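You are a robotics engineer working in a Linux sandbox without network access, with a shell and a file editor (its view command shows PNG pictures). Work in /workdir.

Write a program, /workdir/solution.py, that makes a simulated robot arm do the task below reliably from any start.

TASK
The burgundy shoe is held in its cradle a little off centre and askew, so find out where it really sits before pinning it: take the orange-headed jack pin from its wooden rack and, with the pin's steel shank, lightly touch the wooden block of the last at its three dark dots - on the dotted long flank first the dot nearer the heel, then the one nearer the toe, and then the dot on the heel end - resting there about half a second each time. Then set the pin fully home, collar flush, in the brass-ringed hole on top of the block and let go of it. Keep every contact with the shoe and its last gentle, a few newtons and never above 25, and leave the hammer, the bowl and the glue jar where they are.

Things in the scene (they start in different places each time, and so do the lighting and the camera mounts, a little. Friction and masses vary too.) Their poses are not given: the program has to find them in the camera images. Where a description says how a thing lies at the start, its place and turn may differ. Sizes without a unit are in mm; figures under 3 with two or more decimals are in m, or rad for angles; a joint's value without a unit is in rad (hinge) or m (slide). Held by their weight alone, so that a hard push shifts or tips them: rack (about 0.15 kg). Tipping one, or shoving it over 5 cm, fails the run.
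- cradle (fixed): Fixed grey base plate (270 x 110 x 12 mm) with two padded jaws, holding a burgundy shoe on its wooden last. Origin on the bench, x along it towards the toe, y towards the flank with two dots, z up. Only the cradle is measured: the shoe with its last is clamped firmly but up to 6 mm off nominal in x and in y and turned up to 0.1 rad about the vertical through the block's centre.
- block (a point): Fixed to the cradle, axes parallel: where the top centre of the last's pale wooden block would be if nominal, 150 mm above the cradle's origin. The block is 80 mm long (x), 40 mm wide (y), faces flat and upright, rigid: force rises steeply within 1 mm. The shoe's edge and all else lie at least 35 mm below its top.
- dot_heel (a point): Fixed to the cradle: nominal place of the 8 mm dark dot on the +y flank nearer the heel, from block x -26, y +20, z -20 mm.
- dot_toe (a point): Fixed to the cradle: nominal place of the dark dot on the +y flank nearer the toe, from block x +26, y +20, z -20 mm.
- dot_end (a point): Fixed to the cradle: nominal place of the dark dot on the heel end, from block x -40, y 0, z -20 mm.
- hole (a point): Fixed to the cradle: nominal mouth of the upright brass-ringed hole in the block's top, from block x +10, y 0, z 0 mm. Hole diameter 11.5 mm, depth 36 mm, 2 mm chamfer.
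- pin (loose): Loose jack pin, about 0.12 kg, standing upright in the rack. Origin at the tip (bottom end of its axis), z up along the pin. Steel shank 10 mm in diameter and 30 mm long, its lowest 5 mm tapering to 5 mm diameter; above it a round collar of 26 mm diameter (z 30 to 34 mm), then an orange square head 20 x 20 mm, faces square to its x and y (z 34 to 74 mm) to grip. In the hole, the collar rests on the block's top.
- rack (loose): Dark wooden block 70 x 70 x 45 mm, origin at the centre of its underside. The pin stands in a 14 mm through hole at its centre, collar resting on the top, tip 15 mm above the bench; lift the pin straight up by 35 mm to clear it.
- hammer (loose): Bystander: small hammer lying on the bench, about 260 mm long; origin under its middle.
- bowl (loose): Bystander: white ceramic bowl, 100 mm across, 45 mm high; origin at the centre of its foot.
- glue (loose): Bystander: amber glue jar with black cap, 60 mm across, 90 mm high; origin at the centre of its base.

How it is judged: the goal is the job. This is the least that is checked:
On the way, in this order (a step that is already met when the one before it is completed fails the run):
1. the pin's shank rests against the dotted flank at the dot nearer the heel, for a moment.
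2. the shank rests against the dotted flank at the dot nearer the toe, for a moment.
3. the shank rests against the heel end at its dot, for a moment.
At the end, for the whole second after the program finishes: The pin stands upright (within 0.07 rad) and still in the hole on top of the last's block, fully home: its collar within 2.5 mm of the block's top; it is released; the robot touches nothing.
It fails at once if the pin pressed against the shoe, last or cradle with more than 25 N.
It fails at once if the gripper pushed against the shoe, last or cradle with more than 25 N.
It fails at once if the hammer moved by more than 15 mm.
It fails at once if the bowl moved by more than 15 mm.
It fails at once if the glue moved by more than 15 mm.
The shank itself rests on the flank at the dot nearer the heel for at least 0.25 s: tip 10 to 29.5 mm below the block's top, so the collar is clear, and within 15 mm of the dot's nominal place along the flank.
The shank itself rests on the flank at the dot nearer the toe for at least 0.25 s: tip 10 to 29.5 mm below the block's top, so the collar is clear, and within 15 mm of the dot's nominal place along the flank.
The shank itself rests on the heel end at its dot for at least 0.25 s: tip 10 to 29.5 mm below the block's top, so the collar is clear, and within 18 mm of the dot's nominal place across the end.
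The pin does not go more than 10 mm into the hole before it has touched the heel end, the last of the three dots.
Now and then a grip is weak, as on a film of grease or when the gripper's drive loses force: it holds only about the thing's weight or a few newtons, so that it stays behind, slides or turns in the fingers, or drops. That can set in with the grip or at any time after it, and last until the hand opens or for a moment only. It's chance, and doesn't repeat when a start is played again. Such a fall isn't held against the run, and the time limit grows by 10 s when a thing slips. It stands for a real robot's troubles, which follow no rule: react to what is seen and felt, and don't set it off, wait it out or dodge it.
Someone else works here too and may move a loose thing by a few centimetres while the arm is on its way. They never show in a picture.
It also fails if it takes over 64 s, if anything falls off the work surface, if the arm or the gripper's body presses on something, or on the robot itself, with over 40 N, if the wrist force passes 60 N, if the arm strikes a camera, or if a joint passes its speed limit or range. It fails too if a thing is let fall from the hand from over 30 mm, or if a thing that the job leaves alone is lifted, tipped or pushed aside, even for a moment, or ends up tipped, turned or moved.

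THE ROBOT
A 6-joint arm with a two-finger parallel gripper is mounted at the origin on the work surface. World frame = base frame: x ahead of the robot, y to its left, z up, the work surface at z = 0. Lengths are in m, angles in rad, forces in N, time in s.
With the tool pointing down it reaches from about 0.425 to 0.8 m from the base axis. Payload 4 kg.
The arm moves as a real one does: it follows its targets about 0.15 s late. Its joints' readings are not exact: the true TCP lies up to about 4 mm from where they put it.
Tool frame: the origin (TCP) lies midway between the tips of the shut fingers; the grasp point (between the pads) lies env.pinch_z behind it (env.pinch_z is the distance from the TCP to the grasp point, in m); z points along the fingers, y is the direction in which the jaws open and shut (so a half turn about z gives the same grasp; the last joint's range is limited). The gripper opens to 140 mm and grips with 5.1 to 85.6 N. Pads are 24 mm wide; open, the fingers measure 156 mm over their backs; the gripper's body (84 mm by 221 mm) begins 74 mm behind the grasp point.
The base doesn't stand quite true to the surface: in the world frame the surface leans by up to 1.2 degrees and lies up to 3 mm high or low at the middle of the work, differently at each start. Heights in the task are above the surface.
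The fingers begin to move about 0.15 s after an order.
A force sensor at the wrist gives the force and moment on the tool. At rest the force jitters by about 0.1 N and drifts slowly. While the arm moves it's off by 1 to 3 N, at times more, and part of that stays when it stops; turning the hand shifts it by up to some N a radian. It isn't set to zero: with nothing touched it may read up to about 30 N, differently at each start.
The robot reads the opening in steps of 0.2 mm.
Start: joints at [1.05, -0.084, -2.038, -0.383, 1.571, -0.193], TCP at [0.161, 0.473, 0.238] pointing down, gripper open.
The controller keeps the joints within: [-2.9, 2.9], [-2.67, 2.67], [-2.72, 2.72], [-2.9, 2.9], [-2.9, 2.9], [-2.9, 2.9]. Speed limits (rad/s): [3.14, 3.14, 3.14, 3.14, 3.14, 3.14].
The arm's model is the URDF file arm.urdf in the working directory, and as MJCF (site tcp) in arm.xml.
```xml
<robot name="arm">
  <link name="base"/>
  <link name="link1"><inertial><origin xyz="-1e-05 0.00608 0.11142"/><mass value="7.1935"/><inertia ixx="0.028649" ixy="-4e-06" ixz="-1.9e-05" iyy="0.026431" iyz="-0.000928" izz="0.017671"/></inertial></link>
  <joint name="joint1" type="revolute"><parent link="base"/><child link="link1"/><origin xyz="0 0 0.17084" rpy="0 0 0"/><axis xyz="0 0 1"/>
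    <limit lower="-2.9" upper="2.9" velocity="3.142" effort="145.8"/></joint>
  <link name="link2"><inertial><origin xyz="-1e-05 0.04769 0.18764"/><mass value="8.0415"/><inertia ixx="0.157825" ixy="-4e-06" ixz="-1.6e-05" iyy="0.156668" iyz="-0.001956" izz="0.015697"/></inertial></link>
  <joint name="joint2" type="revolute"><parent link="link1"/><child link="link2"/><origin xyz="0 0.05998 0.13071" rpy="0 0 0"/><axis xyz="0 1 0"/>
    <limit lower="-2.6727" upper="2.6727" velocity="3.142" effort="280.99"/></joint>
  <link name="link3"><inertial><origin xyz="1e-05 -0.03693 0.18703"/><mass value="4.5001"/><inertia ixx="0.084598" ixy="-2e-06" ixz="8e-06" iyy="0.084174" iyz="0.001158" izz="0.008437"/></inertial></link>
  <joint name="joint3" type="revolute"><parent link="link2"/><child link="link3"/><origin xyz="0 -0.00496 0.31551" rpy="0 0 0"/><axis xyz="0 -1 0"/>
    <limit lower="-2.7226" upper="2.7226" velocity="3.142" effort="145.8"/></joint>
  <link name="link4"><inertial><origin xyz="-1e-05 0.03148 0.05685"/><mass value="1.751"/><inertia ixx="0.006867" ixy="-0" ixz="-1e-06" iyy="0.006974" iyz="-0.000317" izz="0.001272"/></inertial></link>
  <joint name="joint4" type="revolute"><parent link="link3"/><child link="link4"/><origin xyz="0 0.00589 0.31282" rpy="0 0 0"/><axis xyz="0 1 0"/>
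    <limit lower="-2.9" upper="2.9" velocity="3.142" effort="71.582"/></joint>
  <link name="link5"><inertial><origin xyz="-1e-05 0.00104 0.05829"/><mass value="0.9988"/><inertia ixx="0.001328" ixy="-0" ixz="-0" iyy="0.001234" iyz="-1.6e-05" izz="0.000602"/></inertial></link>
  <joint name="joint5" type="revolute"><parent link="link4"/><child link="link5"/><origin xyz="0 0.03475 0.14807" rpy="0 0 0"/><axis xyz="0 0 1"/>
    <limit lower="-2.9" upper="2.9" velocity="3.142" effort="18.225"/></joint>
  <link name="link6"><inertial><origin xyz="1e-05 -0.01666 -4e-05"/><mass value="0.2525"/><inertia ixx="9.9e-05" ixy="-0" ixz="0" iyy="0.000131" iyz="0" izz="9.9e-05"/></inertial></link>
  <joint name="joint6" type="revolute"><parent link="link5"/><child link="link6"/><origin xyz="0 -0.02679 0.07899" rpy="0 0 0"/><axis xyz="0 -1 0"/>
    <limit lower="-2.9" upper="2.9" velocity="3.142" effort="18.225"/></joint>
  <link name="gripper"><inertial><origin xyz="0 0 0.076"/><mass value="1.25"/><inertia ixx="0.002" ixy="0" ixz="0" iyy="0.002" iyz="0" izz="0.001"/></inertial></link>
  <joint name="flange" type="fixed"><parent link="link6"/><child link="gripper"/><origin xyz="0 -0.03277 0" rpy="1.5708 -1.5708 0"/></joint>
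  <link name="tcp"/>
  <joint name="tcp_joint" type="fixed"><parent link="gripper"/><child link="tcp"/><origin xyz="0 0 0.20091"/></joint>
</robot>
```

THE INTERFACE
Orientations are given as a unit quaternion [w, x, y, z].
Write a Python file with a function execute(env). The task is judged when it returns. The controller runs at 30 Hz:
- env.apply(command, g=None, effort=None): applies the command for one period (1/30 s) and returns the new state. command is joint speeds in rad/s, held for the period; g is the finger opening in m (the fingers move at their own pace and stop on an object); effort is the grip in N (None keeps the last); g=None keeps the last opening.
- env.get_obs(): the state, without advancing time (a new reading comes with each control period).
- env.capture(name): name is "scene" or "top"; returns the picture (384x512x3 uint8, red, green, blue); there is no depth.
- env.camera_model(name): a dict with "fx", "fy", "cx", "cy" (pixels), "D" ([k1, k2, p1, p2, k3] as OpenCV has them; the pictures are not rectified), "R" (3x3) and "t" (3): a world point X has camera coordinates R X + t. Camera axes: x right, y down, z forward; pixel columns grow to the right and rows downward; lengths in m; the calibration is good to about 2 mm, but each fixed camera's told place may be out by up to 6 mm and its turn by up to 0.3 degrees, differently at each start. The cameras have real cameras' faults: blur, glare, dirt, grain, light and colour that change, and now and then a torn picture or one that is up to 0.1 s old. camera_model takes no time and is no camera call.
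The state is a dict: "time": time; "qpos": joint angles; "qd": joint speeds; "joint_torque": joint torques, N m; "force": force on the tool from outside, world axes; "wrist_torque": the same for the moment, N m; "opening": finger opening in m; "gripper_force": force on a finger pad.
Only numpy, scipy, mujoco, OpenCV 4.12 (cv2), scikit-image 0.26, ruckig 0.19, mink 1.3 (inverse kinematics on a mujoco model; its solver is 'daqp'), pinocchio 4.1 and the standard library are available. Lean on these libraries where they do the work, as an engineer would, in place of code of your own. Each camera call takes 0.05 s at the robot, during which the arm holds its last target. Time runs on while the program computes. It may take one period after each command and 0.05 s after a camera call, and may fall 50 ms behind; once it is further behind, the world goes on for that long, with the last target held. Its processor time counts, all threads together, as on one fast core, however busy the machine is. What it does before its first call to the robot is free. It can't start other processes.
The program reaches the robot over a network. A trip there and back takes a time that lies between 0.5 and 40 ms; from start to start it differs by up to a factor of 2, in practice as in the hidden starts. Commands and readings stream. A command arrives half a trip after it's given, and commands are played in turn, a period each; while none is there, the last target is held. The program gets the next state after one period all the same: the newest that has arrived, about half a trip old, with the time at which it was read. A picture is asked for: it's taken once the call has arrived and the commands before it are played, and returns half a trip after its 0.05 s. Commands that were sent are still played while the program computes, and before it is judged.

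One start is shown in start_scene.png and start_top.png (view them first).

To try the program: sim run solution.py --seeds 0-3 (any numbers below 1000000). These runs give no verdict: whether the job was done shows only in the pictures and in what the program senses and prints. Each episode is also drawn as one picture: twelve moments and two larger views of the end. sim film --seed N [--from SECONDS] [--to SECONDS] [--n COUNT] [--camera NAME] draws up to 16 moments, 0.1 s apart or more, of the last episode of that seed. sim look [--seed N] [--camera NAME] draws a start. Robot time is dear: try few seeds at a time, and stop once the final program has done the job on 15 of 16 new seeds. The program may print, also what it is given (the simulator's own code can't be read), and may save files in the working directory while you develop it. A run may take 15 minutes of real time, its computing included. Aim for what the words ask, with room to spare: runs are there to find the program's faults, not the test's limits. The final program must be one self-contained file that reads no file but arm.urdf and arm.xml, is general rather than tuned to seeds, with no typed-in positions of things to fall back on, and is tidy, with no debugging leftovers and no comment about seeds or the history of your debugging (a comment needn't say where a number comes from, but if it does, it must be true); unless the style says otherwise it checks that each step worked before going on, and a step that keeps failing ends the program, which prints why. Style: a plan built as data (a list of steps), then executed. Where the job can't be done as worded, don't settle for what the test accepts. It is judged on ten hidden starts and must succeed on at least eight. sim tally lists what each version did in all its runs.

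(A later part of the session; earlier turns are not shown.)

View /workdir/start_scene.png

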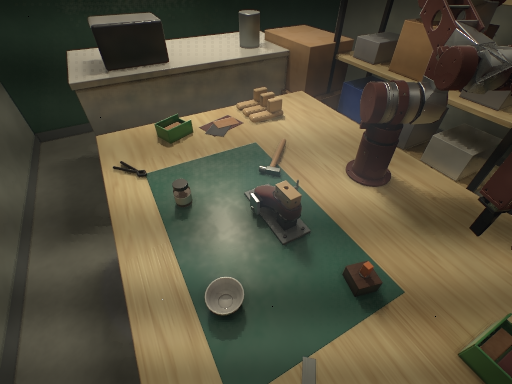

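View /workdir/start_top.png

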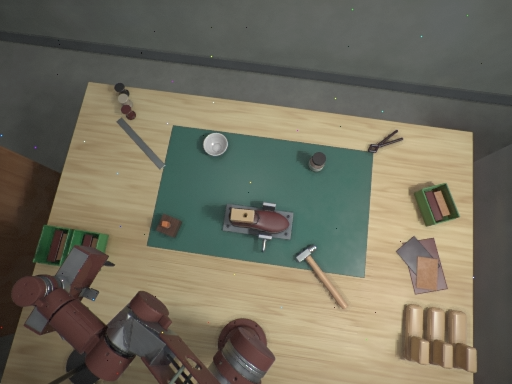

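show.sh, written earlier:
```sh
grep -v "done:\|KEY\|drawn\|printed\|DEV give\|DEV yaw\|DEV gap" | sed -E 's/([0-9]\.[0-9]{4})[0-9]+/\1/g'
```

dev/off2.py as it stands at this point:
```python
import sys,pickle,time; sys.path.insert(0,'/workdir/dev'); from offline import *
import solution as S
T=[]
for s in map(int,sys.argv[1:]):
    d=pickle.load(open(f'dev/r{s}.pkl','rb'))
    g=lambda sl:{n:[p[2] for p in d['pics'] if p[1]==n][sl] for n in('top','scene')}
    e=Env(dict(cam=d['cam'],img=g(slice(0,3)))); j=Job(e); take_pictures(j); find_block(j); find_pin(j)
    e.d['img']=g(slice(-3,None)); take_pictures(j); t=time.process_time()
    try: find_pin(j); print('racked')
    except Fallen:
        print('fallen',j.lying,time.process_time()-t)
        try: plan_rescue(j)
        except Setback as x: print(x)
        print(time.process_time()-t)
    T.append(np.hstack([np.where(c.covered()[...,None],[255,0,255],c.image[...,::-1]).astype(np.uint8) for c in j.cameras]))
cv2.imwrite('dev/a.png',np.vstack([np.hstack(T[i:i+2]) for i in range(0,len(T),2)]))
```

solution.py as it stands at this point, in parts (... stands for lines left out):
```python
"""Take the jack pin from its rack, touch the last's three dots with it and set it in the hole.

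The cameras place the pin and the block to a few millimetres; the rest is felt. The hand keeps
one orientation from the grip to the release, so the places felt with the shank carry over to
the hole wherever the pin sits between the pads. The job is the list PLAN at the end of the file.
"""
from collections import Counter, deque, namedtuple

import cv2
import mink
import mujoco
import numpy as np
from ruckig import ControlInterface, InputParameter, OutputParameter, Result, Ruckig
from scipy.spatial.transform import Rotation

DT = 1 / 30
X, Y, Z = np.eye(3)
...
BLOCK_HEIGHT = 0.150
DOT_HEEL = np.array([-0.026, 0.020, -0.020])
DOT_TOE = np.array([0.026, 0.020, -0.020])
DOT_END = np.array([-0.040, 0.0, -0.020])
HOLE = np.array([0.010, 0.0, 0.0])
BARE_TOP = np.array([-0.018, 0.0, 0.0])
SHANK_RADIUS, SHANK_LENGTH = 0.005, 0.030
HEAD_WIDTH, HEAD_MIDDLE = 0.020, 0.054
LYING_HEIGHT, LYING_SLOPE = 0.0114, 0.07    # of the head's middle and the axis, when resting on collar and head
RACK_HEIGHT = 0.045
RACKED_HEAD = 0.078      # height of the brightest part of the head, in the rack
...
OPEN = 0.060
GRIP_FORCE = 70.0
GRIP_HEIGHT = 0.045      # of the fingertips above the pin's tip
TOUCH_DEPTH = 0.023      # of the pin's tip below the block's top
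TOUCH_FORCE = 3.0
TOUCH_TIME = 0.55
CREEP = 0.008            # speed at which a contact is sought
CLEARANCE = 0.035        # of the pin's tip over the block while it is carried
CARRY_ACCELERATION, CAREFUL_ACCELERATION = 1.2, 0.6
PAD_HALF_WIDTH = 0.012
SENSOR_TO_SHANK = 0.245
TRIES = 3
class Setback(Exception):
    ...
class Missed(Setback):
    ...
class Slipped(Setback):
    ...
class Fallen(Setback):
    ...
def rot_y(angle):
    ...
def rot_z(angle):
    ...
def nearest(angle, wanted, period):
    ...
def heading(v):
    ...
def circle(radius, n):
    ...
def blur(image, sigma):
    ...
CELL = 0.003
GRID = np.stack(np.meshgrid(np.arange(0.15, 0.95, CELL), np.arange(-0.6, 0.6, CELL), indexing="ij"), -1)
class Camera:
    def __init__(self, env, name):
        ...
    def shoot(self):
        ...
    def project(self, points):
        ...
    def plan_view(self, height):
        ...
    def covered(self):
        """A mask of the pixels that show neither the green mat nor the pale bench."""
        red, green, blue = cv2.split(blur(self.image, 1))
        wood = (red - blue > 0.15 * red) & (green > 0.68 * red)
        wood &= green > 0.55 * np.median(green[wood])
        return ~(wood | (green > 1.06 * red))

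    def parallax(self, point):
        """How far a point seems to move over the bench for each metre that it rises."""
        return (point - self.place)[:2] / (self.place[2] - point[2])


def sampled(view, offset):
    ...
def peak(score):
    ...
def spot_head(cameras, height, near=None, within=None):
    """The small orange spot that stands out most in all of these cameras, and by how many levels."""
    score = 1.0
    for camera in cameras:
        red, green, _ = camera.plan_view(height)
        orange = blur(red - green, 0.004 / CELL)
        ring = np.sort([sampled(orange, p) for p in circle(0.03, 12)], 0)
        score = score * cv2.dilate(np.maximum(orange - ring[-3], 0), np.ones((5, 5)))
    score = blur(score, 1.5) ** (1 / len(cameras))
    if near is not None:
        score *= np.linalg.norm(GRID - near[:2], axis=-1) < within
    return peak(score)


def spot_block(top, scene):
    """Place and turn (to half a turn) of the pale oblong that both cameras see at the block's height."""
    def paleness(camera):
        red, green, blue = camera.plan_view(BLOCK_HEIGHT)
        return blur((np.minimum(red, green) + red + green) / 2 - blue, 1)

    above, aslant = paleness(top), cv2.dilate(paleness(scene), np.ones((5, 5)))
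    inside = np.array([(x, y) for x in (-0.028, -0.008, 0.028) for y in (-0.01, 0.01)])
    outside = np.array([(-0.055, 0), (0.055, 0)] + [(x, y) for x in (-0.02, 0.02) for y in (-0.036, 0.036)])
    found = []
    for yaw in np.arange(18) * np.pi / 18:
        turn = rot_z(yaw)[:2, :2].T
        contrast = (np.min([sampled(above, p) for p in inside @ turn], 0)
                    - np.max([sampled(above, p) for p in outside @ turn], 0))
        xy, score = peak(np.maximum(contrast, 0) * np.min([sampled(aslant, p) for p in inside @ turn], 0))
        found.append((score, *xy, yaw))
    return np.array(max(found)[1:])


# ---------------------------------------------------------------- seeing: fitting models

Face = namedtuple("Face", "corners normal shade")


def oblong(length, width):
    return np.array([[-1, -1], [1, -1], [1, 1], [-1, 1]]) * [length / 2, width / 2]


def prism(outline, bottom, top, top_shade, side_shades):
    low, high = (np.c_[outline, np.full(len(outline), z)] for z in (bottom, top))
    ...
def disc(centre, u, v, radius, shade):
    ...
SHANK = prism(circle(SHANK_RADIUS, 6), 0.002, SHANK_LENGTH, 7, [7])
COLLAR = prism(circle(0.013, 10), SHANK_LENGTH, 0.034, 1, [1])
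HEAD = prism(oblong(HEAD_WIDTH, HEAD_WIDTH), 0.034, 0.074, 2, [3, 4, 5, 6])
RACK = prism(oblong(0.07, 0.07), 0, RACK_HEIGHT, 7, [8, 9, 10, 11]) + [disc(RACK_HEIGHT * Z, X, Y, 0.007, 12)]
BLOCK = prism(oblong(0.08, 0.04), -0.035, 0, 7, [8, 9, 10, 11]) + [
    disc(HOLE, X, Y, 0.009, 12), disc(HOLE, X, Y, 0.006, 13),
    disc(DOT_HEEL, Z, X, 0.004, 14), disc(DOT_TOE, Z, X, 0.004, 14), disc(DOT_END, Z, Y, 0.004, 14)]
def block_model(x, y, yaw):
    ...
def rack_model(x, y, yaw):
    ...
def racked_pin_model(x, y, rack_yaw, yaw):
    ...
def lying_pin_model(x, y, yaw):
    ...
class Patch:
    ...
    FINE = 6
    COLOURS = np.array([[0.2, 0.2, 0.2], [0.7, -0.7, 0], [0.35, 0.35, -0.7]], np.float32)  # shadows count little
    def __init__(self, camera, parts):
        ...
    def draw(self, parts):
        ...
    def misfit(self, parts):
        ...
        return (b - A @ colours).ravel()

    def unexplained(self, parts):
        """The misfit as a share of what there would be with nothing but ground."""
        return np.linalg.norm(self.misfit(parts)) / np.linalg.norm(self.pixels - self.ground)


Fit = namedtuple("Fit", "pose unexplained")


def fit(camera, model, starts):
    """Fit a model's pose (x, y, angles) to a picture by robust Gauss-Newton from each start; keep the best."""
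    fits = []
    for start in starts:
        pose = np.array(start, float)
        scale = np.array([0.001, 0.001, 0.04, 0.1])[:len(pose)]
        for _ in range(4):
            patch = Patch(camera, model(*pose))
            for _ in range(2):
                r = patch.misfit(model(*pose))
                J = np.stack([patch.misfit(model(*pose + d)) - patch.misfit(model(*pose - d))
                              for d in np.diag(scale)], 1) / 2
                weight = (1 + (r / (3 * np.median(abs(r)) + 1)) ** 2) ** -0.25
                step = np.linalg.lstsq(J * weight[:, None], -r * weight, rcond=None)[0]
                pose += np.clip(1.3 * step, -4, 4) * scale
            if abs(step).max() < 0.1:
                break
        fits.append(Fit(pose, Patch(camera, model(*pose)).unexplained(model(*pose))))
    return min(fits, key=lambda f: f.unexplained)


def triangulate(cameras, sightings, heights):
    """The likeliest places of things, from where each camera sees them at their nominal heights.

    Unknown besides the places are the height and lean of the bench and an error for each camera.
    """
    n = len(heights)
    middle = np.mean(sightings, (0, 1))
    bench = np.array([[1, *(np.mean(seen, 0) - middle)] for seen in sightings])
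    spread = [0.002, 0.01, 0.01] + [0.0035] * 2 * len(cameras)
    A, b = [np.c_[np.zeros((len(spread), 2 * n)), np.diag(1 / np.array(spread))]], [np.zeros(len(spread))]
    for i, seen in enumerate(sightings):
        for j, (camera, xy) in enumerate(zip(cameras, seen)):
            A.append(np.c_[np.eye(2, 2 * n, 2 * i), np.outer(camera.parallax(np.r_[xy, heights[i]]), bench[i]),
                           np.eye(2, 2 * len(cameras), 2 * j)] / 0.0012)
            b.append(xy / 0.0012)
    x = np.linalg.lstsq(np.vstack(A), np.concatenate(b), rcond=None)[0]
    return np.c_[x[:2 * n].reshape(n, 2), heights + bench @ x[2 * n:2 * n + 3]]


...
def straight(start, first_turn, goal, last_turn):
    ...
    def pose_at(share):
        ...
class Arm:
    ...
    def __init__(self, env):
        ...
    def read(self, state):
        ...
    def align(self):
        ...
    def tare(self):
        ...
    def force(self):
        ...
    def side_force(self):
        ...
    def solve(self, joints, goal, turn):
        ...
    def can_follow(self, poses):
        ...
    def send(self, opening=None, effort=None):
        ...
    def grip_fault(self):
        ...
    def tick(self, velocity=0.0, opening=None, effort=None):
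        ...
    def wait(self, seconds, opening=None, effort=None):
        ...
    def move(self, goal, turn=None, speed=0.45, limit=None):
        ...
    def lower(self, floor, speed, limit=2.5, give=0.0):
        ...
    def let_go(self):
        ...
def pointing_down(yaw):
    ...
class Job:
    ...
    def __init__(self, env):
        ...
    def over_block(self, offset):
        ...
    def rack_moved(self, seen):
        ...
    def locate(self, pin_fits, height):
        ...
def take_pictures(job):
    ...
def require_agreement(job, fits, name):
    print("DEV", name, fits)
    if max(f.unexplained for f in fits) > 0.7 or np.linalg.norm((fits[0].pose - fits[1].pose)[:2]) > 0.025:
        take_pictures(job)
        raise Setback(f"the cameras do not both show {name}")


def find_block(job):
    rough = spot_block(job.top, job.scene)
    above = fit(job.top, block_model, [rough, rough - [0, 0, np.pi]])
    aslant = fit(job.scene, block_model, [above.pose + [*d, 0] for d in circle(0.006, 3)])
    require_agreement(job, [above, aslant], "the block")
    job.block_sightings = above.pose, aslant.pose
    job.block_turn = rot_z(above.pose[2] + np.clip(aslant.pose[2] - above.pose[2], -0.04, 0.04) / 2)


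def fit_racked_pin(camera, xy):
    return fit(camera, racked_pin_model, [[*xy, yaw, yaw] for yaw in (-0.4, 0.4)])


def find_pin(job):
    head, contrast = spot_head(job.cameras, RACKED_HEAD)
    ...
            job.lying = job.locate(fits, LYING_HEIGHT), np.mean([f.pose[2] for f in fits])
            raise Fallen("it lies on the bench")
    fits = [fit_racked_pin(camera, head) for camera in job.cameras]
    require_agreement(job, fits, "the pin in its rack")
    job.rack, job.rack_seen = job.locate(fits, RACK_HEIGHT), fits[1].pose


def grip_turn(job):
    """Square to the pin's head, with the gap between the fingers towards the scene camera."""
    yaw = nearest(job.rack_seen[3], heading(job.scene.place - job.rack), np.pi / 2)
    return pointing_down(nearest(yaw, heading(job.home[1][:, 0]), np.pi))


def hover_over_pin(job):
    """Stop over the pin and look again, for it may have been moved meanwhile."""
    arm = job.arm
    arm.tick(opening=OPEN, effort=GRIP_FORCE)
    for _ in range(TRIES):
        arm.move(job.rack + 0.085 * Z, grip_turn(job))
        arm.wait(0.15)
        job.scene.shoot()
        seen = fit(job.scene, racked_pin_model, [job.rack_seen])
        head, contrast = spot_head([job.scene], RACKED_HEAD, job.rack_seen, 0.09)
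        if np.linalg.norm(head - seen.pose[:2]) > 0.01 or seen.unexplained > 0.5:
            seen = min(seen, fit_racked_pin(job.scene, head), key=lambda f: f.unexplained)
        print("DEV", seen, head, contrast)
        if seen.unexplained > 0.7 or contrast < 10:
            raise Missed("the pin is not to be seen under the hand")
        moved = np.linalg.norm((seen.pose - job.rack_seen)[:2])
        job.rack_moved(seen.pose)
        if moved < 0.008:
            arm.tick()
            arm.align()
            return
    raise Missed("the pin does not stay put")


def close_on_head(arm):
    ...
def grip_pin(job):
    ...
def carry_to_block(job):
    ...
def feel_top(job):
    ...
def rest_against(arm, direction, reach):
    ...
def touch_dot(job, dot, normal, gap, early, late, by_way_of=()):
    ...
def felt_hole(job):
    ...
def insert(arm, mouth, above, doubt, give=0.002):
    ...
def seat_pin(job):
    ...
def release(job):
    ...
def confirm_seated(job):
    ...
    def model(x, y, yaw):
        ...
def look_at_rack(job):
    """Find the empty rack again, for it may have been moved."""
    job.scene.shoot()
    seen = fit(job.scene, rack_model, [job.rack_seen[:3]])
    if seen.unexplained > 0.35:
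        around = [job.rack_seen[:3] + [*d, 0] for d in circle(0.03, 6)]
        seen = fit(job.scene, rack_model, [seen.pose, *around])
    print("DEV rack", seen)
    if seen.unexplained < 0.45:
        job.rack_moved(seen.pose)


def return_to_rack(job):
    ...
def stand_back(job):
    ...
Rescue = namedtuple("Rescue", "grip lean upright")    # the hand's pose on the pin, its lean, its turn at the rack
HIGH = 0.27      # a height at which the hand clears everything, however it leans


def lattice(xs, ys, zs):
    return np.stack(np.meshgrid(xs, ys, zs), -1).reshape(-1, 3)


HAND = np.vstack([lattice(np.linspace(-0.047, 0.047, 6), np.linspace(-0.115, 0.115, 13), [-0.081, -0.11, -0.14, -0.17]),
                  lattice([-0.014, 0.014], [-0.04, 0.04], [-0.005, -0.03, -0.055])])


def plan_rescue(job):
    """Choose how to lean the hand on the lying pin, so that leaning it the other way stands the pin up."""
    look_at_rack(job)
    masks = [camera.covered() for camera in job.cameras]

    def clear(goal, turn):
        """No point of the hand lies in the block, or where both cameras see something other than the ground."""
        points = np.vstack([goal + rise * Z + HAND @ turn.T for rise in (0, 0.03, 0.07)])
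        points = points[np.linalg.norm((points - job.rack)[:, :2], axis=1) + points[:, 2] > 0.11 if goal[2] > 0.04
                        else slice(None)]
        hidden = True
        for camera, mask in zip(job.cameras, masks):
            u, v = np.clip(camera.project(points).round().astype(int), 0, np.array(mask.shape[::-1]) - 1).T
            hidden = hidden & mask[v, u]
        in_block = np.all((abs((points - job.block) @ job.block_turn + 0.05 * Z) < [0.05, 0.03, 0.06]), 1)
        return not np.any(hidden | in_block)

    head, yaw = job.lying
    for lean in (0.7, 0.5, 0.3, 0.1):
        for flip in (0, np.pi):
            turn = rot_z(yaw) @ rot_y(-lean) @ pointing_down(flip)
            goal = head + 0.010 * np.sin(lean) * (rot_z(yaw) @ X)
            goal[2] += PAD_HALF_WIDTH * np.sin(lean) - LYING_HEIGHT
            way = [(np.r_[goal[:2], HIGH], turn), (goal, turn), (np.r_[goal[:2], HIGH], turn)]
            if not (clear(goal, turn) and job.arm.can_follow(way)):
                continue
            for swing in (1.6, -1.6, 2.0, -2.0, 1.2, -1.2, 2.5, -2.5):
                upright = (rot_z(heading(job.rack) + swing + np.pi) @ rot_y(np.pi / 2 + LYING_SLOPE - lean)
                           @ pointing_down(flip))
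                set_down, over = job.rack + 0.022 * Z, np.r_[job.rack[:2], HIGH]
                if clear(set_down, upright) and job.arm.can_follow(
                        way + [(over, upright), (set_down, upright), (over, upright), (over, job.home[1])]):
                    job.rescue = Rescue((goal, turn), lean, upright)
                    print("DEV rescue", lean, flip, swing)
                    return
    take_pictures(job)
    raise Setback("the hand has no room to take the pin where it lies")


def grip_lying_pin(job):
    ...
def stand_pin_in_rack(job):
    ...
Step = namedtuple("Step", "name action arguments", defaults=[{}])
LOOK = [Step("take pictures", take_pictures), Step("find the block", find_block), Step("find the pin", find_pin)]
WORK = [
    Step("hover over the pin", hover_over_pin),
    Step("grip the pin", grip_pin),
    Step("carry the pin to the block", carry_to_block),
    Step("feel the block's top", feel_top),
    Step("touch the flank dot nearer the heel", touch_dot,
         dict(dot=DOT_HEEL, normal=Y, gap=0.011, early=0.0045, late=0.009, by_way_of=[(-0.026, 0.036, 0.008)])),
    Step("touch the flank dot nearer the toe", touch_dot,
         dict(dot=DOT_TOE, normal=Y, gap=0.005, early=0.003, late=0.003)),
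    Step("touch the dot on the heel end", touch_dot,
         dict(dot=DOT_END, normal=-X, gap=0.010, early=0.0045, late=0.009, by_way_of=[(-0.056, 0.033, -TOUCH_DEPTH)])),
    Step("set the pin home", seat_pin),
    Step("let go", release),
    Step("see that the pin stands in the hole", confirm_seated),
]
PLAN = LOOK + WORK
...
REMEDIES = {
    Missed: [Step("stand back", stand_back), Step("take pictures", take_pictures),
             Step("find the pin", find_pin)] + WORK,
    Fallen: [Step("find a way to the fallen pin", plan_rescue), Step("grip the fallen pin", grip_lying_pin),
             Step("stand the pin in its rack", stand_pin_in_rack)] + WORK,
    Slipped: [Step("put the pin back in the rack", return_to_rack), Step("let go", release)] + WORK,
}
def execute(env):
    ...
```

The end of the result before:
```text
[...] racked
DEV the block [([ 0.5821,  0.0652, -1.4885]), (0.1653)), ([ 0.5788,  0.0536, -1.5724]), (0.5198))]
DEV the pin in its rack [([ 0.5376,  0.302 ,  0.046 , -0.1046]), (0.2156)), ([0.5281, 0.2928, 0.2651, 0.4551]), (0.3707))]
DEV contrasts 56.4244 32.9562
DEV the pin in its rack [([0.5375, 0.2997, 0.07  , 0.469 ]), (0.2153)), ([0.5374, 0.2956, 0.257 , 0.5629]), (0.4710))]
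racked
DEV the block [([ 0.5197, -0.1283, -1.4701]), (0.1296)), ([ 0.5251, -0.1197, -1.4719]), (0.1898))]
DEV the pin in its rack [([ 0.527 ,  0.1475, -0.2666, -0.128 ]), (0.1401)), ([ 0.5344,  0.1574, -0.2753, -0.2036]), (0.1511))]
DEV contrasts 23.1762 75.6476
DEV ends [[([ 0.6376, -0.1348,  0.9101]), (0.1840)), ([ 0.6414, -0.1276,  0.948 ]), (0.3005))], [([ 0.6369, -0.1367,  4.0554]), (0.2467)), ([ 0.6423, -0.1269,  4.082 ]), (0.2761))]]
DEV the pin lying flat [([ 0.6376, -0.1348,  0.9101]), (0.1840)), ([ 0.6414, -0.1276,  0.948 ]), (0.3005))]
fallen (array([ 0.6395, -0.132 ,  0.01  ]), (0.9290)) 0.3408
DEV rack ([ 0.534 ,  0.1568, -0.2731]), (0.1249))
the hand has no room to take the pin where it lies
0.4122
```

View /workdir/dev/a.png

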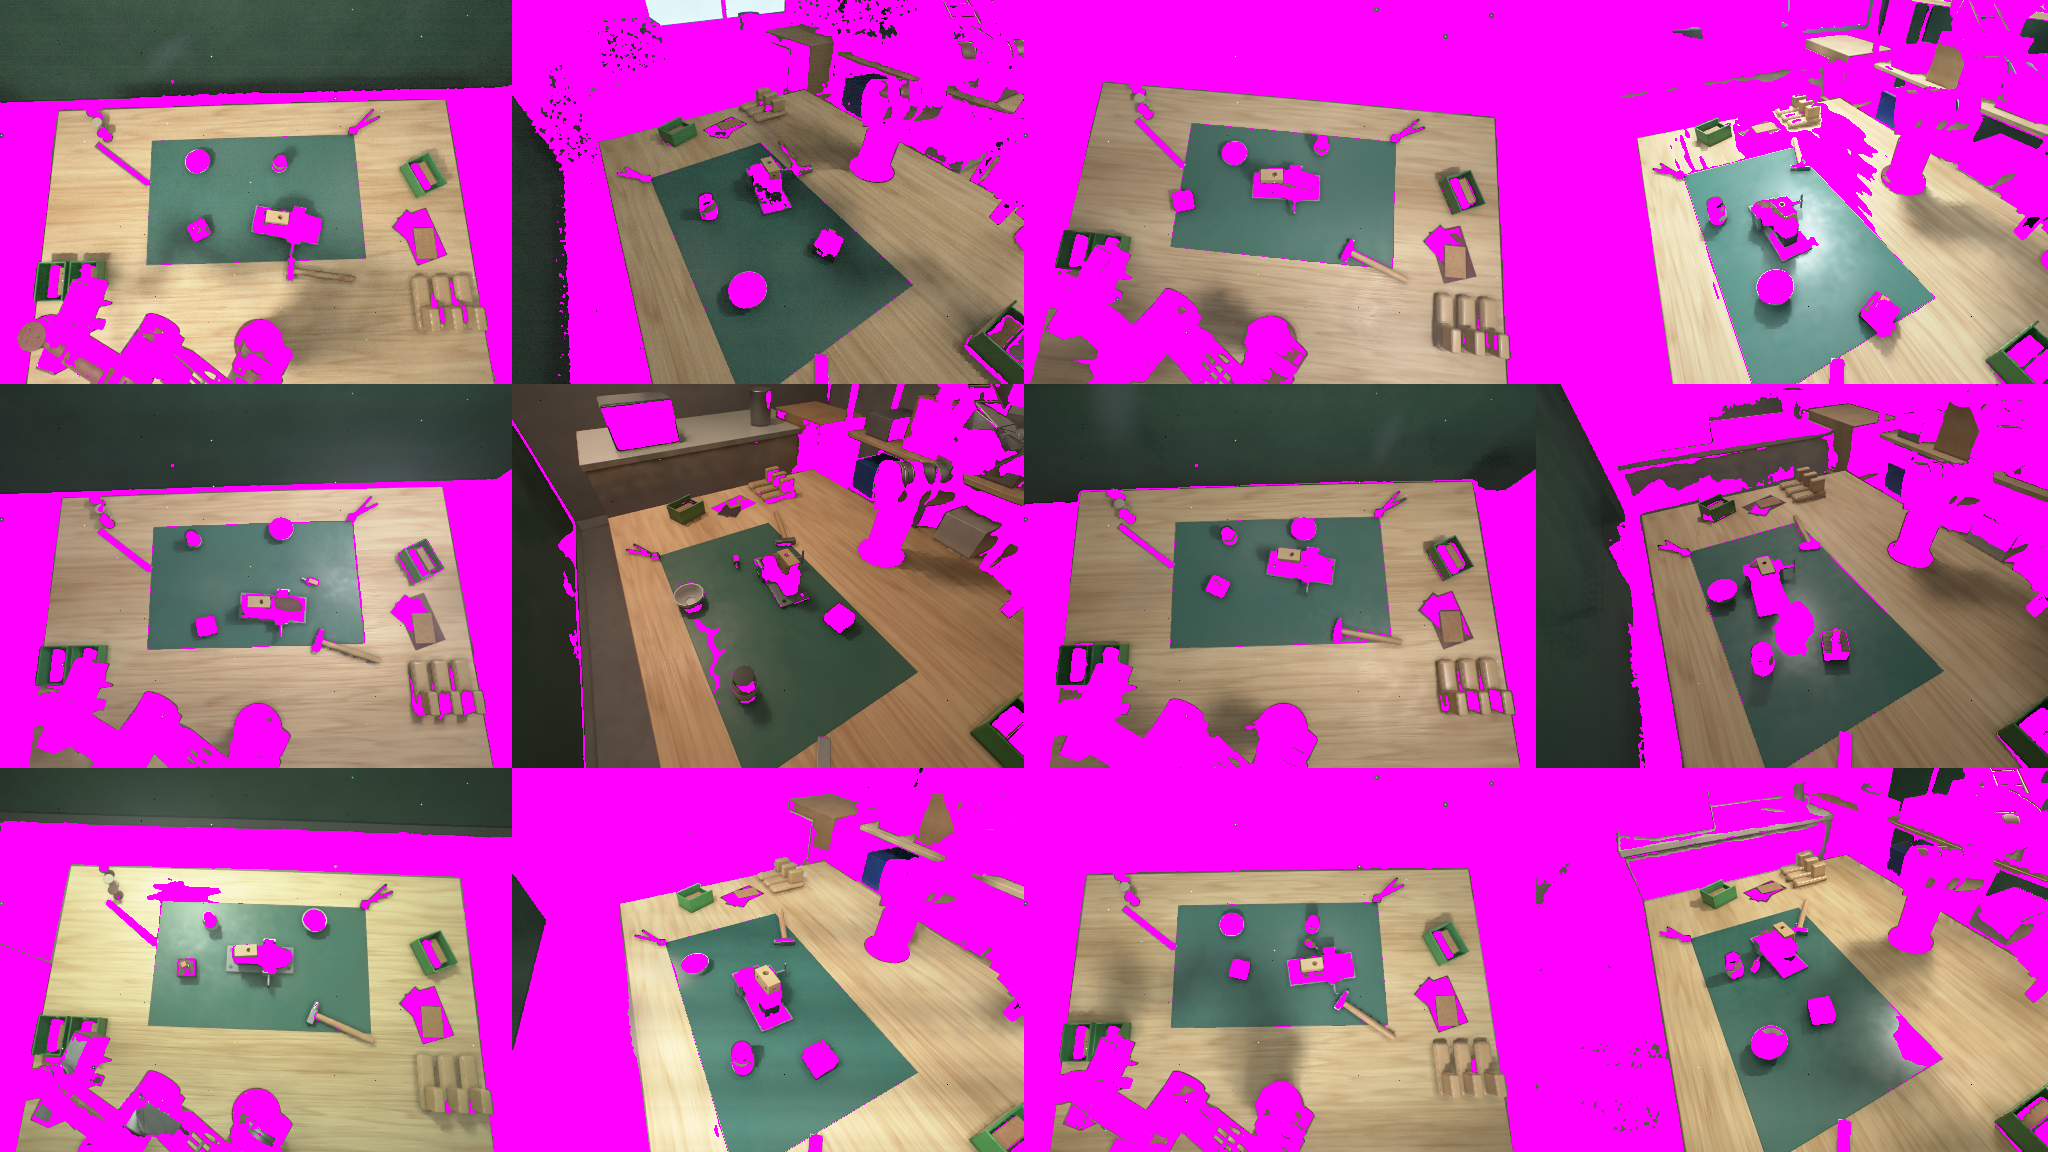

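```bash
cd /workdir; grep -A8 "seed 105: ran" dev/out.txt | cut -c1-420| sed 's/np.float64//g;s/Fit(pose=array//g;s/unexplained=//g'; python - <<'E'
import pickle,cv2,numpy as np
d=pickle.load(open('/workdir/dev/r105.pkl','rb'))
S=[p[2] for p in d['pics'] if p[1]=='scene'];T=[p[2] for p in d['pics'] if p[1]=='top']
r=lambda im,sl:cv2.resize(im[sl][...,::-1],None,fx=3,fy=3,interpolation=cv2.INTER_CUBIC)
cv2.imwrite('/workdir/dev/a.png',np.vstack([np.hstack([r(i,np.s_[170:330,190:360]) for i in S[:3]]),np.hstack([r(i,np.s_[170:330,190:360]) for i in S[-3:]]),np.hstack([r(i,np.s_[150:250,140:310]) for i in T[:3]])]))
E
```

View /workdir/dev/a.png

```text
seed 105: ran (15.42 s, 0.37 s of it while the program computed)
  peaks (forces smoothed over 0.04 s; joint_speed as a share of its limit): {'wrist_N': 26.47, 'joint_speed': 0.31}
  printed:
    KEY 5449108
    DEV ([ 0.5821,  0.0652, -1.4885]), (0.16537450955685704)) ([ 0.5788,  0.0536, -1.5724]), (0.5198052126039059)) [([ 0.5376,  0.302 ,  0.046 , -0.1046]), (0.21565729805951286)), ([0.5281, 0.2928, 0.2651, 0.4551]), (0.3707734407294519))] 55.18465
      0.0 s  done: find the pin and the block
    DEV ([0.5216, 0.2889, 0.0627, 0.0709]), (0.1253618292171219)) [0.522 0.288] 74.63192
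      2.5 s  done: hover over the pin
    DEV gap 0.004737999999999999 0.8020373752177967
```

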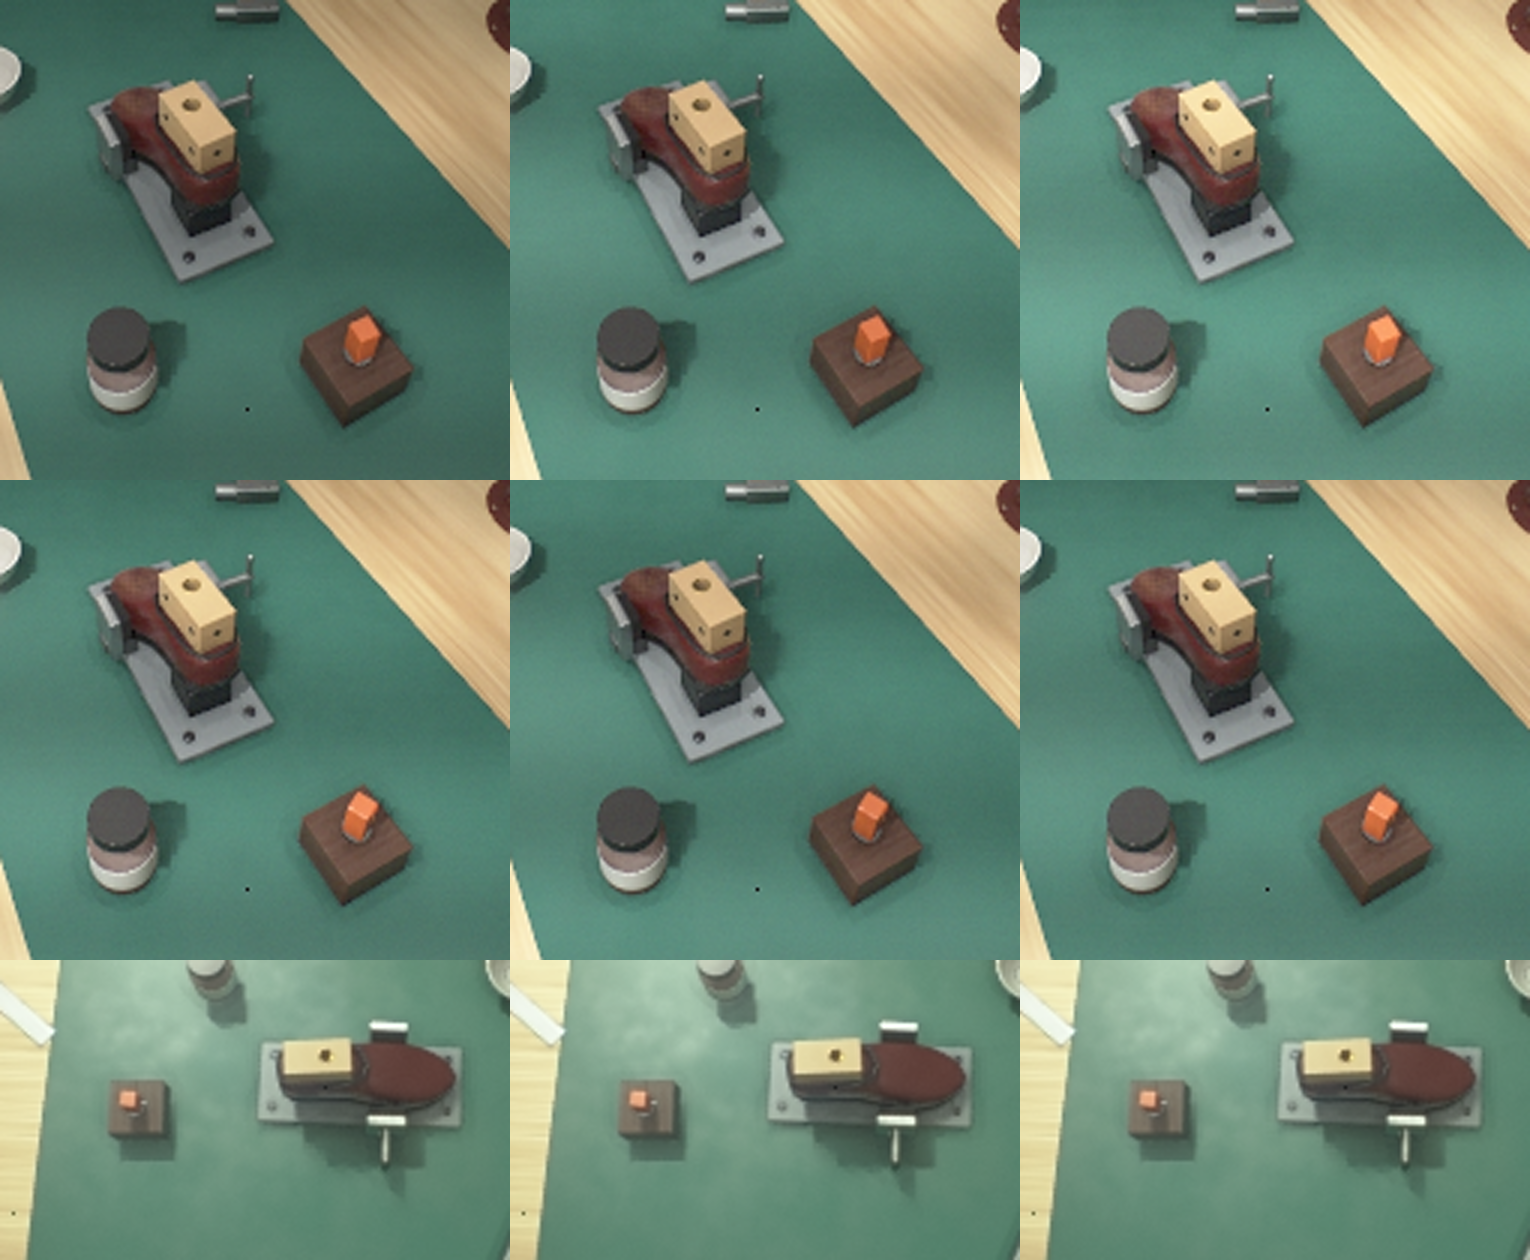

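```bash
cd /workdir; cat > dev/ed.py <<'E'
s=open('/workdir/solution.py').read()
def rep(a,b):
    global s
    assert s.count(a)==1,(s.count(a),a)
    s=s.replace(a,b)
def between(a,b,new):
    global s
    i=s.index(a); j=s.index(b,i); s=s[:i]+new+s[j:]
def save(): open('/workdir/solution.py','w').write(s)
E
cat > dev/e1.py <<'E'
from ed import *
between("def fit(camera","def triangulate",'''def scatter(pose, radius, spacing=0.005):
    """Copies of a pose, moved over a grid within radius."""
    n = int(radius / spacing)
    return [np.r_[pose[0] + i * spacing, pose[1] + j * spacing, pose[2:]]
            for i in range(-n, n + 1) for j in range(-n, n + 1) if np.hypot(i, j) * spacing <= radius + 1e-6]


def fit(camera, model, starts, keep=2):
    """Fit a model's pose (x, y, angles) to a picture, by robust Gauss-Newton from the best few starts."""
    def judged(pose):
        return Fit(pose, Patch(camera, model(*pose)).unexplained(model(*pose)))

    def refined(pose):
        scale = np.array([0.001, 0.001, 0.04, 0.1])[:len(pose)]
        for _ in range(6):
            patch = Patch(camera, model(*pose))
            for _ in range(2):
                r = patch.misfit(model(*pose))
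                J = np.stack([patch.misfit(model(*pose + d)) - patch.misfit(model(*pose - d))
                              for d in np.diag(scale)], 1) / 2
                weight = (1 + (r / (3 * np.median(abs(r)) + 1)) ** 2) ** -0.25
                step = np.linalg.lstsq(J * weight[:, None], -r * weight, rcond=None)[0]
                pose = pose + np.clip(1.3 * step, -4, 4) * scale
            if abs(step).max() < 0.1:
                break
        return judged(pose)

    ranked = sorted((judged(np.array(start, float)) for start in starts), key=BY_MISFIT)
    return min((refined(start.pose) for start in ranked[:keep]), key=BY_MISFIT)


''')
rep('Fit = namedtuple("Fit", "pose unexplained")\n','Fit = namedtuple("Fit", "pose unexplained")\nBY_MISFIT = attrgetter("unexplained")\n')
rep("namedtuple\n\nimport cv2","namedtuple\nfrom operator import attrgetter\n\nimport cv2")
rep("key=lambda f: f.unexplained","key=BY_MISFIT")
rep("0), np.ones((5, 5)))","0), np.ones((7, 7)))")
rep("paleness(scene), np.ones((5, 5))","paleness(scene), np.ones((7, 7))")
rep("[above.pose + [*d, 0] for d in circle(0.006, 3)]","scatter(above.pose, 0.025)")
rep("max(f.unexplained for f in fits) > 0.7 or np.linalg.norm((fits[0].pose - fits[1].pose)[:2]) > 0.025","max(f.unexplained for f in fits) > 0.65 or np.linalg.norm((fits[0].pose - fits[1].pose)[:2]) > 0.03")
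between("def fit_racked_pin","def grip_turn",'''def fit_racked_pin(camera, near, within):
    head, _ = spot_head([camera], RACKED_HEAD, near, within)
    rough = fit(camera, racked_pin_model, [start for yaw in (-0.52, 0, 0.52)
                                           for start in scatter([*head, yaw, yaw], 0.012, 0.006)])
    return fit(camera, racked_pin_model, [rough.pose + [0, 0, 0, turn] for turn in (-0.52, 0, 0.52)])


def fit_lying_pin(job, head):
    """The fits in both cameras, with the shank at whichever end of the head suits the pictures better."""
    above = fit(job.top, lying_pin_model, [start for d in circle(1, 12) for start in scatter([*head, heading(d)], 0.005)])
    ends = [[fit(camera, lying_pin_model, scatter(above.pose + [0, 0, flip], radius))
             for camera, radius in ((job.top, 0.005), (job.scene, 0.025))] for flip in (0, np.pi)]
    evidence = 0.0
    for camera, *fits in zip(job.cameras, *ends):
        one, other = (lying_pin_model(*f.pose) for f in fits)
        patch = Patch(camera, one + other)
        evidence += np.log(patch.unexplained(other) / patch.unexplained(one))
        print("DEV evidence", evidence)
    return ends[0] if evidence > 0 else ends[1]


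def find_pin(job):
    head, contrast = spot_head(job.cameras, RACKED_HEAD)
    if job.tip is not None:
        lying_head, lying_contrast = spot_head(job.cameras, HEAD_WIDTH)
        print("DEV contrasts", contrast, lying_contrast)
        if lying_contrast > contrast:
            fits = fit_lying_pin(job, lying_head)
            require_agreement(job, fits, "the pin lying flat")
            job.lying = job.locate(fits, LYING_HEIGHT), np.mean([f.pose[2] for f in fits])
            raise Fallen("it lies on the bench")
    fits = [fit_racked_pin(camera, head, 0.025) for camera in job.cameras]
    require_agreement(job, fits, "the pin in its rack")
    job.rack, job.rack_seen = job.locate(fits, RACK_HEIGHT), fits[1].pose


''')
between("        seen = fit(job.scene, racked_pin_model, [job.rack_seen])","        moved =",'''        seen = fit(job.scene, racked_pin_model, [job.rack_seen + [0, 0, 0, turn] for turn in (-0.52, 0, 0.52)])
        head, contrast = spot_head([job.scene], RACKED_HEAD, job.rack_seen, 0.09)
        if np.linalg.norm(head - seen.pose[:2]) > 0.012 or seen.unexplained > 0.33:
            seen = min(seen, fit_racked_pin(job.scene, job.rack_seen, 0.09), key=BY_MISFIT)
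        print("DEV", seen, head, contrast)
        if seen.unexplained > 0.55 or contrast < 10:
            raise Missed("the pin is not to be seen under the hand")
''')
rep('''        around = [job.rack_seen[:3] + [*d, 0] for d in circle(0.03, 6)]
        seen = fit(job.scene, rack_model, [seen.pose, *around])
''','''        seen = fit(job.scene, rack_model, [seen.pose, *scatter(job.rack_seen[:3], 0.06, 0.01)])
''')
between('''        """A mask of the pixels''',"    def parallax",'''        """A mask of the pixels that show neither the green mat nor, outside it, the pale bench."""
        red, green, blue = cv2.split(blur(self.image, 1))
        mat = green > 1.06 * red
        patches, _ = cv2.findContours(cv2.erode((mat & (green > 0.3 * np.median(green))).astype(np.uint8), None),
                                      cv2.RETR_EXTERNAL, cv2.CHAIN_APPROX_SIMPLE)
        middle = tuple(self.project(GRID.mean((0, 1)) @ np.eye(2, 3)))
        outline = max((cv2.convexHull(p) for p in patches), key=lambda p: cv2.pointPolygonTest(p, middle, True))
        within = cv2.fillConvexPoly(np.zeros(mat.shape, np.uint8), outline, 1) > 0
        return ~(mat | (~within & (red > 1.1 * blue) & (green > 0.68 * red)))

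''')
rep('''cv2.erode((mat & (green > 0.3 * np.median(green))).astype(np.uint8), None),
                                      cv2.RETR_EXTERNAL''','cv2.erode(mat.astype(np.uint8), None), cv2.RETR_LIST')
between("    def clear(goal, turn):","    head, yaw = job.lying",'''    def clear(goal, turn, shape):
        """No point of the shape, here or just above, lies in the block or where both cameras see something."""
        points = np.vstack([goal + rise * Z + shape @ turn.T for rise in (0, 0.03, 0.07)])
        hidden = True
        for camera, mask in zip(job.cameras, masks):
            u, v = np.clip(camera.project(points).round().astype(int), 0, np.array(mask.shape[::-1]) - 1).T
            hidden = hidden & mask[v, u]
        in_block = np.all(abs((points - job.block) @ job.block_turn + 0.05 * Z) < [0.05, 0.03, 0.06], 1)
        return not np.any((hidden & (points[:, 2] < BLOCK_HEIGHT)) | in_block)

''')
between("HAND = np.vstack","def plan_rescue",'''# Points of the hand in the tool frame, with a few millimetres to spare.
BODY = lattice(np.linspace(-0.047, 0.047, 6), np.linspace(-0.115, 0.115, 13), [-0.081, -0.11, -0.14, -0.17])
FINGERS = lattice([-0.014, 0.014], [-0.04, 0.04], [-0.005, -0.03, -0.055])


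''')
rep("clear(goal, turn) and","clear(goal, turn, np.vstack([BODY, FINGERS])) and")
rep("clear(set_down, upright) and","clear(set_down, upright, BODY) and")
save()
E
PYTHONPATH=dev python dev/e1.py; sed -i 's/take_pictures(j); t=time/take_pictures(j); j.tip=0; t=time/' dev/off2.py
OMP_NUM_THREADS=1 python dev/off2.py 100 101 102 104 105 107 | sed 's/np.float64//g;s/Fit(pose=array//g;s/unexplained=//g' | bash dev/show.sh
```

View /workdir/dev/a.png

```text
DEV the block [([ 0.4531, -0.09  , -1.7307]), (0.1457)), ([ 0.4502, -0.0866, -1.7361]), (0.2050))]
DEV the pin in its rack [([0.4273, 0.2087, 0.4763, 0.5811]), (0.1640)), ([0.4278, 0.2167, 0.4832, 0.5609]), (0.1969))]
DEV contrasts 54.2391 20.7828
DEV the pin in its rack [([0.4272, 0.2095, 0.485 , 0.6018]), (0.1698)), ([0.4277, 0.2174, 0.4794, 0.5678]), (0.1965))]
racked
DEV the block [([ 0.5824,  0.0594, -1.4523]), (0.1423)), ([ 0.5875,  0.0645, -1.4595]), (0.2609))]
DEV the pin in its rack [([0.4775, 0.3944, 0.3075, 0.5318]), (0.1726)), ([0.4854, 0.4029, 0.3073, 0.5267]), (0.2138))]
DEV contrasts 55.3095 37.4942
DEV the pin in its rack [([0.4776, 0.3933, 0.3048, 0.4624]), (0.1813)), ([0.4855, 0.4021, 0.3129, 0.4332]), (0.2210))]
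racked
DEV the block [([ 0.4592, -0.0142, -1.6138]), (0.1675)), ([ 0.4544, -0.015 , -1.6045]), (0.1521))]
DEV the pin in its rack [([ 0.389 ,  0.1934,  0.1944, -0.023 ]), (0.1505)), ([ 0.3822,  0.1896,  0.1968, -0.0282]), (0.2367))]
DEV contrasts 28.7268 83.7221
DEV evidence -0.1753
DEV evidence -0.8781
DEV the pin lying flat [([ 0.5568, -0.2328,  1.1992]), (0.3380)), ([ 0.5528, -0.229 ,  1.2184]), (0.1768))]
fallen (array([ 0.5547, -0.2314,  0.0106]), (1.2088)) 0.6892
DEV rack ([0.3818, 0.1898, 0.1954]), (0.1614))
DEV rescue 0.7 0 -1.6
0.8730
DEV the block [([ 0.6156, -0.0373, -1.7119]), (0.1196)), ([ 0.6225, -0.0367, -1.7033]), (0.1619))]
DEV the pin in its rack [([ 0.5271,  0.2398, -0.4362, -0.5818]), (0.1325)), ([ 0.5336,  0.2402, -0.4308, -0.6763]), (0.2858))]
DEV contrasts 40.4204 20.5480
DEV the pin in its rack [([ 0.5273,  0.2392, -0.4373, -0.7224]), (0.1420)), ([ 0.5336,  0.2398, -0.4283, -0.8099]), (0.2921))]
racked
DEV the block [([ 0.5821,  0.0652, -1.4885]), (0.1653)), ([ 0.5685,  0.0485, -1.485 ]), (0.1783))]
DEV the pin in its rack [([ 0.5377,  0.3021,  0.0548, -0.0387]), (0.2145)), ([ 0.5217,  0.289 ,  0.0634, -0.0333]), (0.1246))]
DEV contrasts 58.5996 37.3686
DEV the pin in its rack [([0.5375, 0.2999, 0.0586, 0.4611]), (0.2138)), ([0.5212, 0.2869, 0.0607, 0.3915]), (0.1194))]
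racked
DEV the block [([ 0.5197, -0.1283, -1.4701]), (0.1296)), ([ 0.525 , -0.1199, -1.4719]), (0.1913))]
DEV the pin in its rack [([ 0.5269,  0.1476, -0.2668, -0.1267]), (0.1401)), ([ 0.5344,  0.1574, -0.2761, -0.1993]), (0.1508))]
DEV contrasts 26.6424 76.2062
DEV evidence -0.1669
DEV evidence -0.4602
DEV the pin lying flat [([ 0.637 , -0.1367,  4.0553]), (0.2464)), ([ 0.6427, -0.1265,  4.0855]), (0.2758))]
fallen (array([ 0.6398, -0.1325,  0.0098]), (4.0704)) 0.5122
DEV rack ([ 0.534 ,  0.1568, -0.2728]), (0.1247))
the hand has no room to take the pin where it lies
0.5841
```

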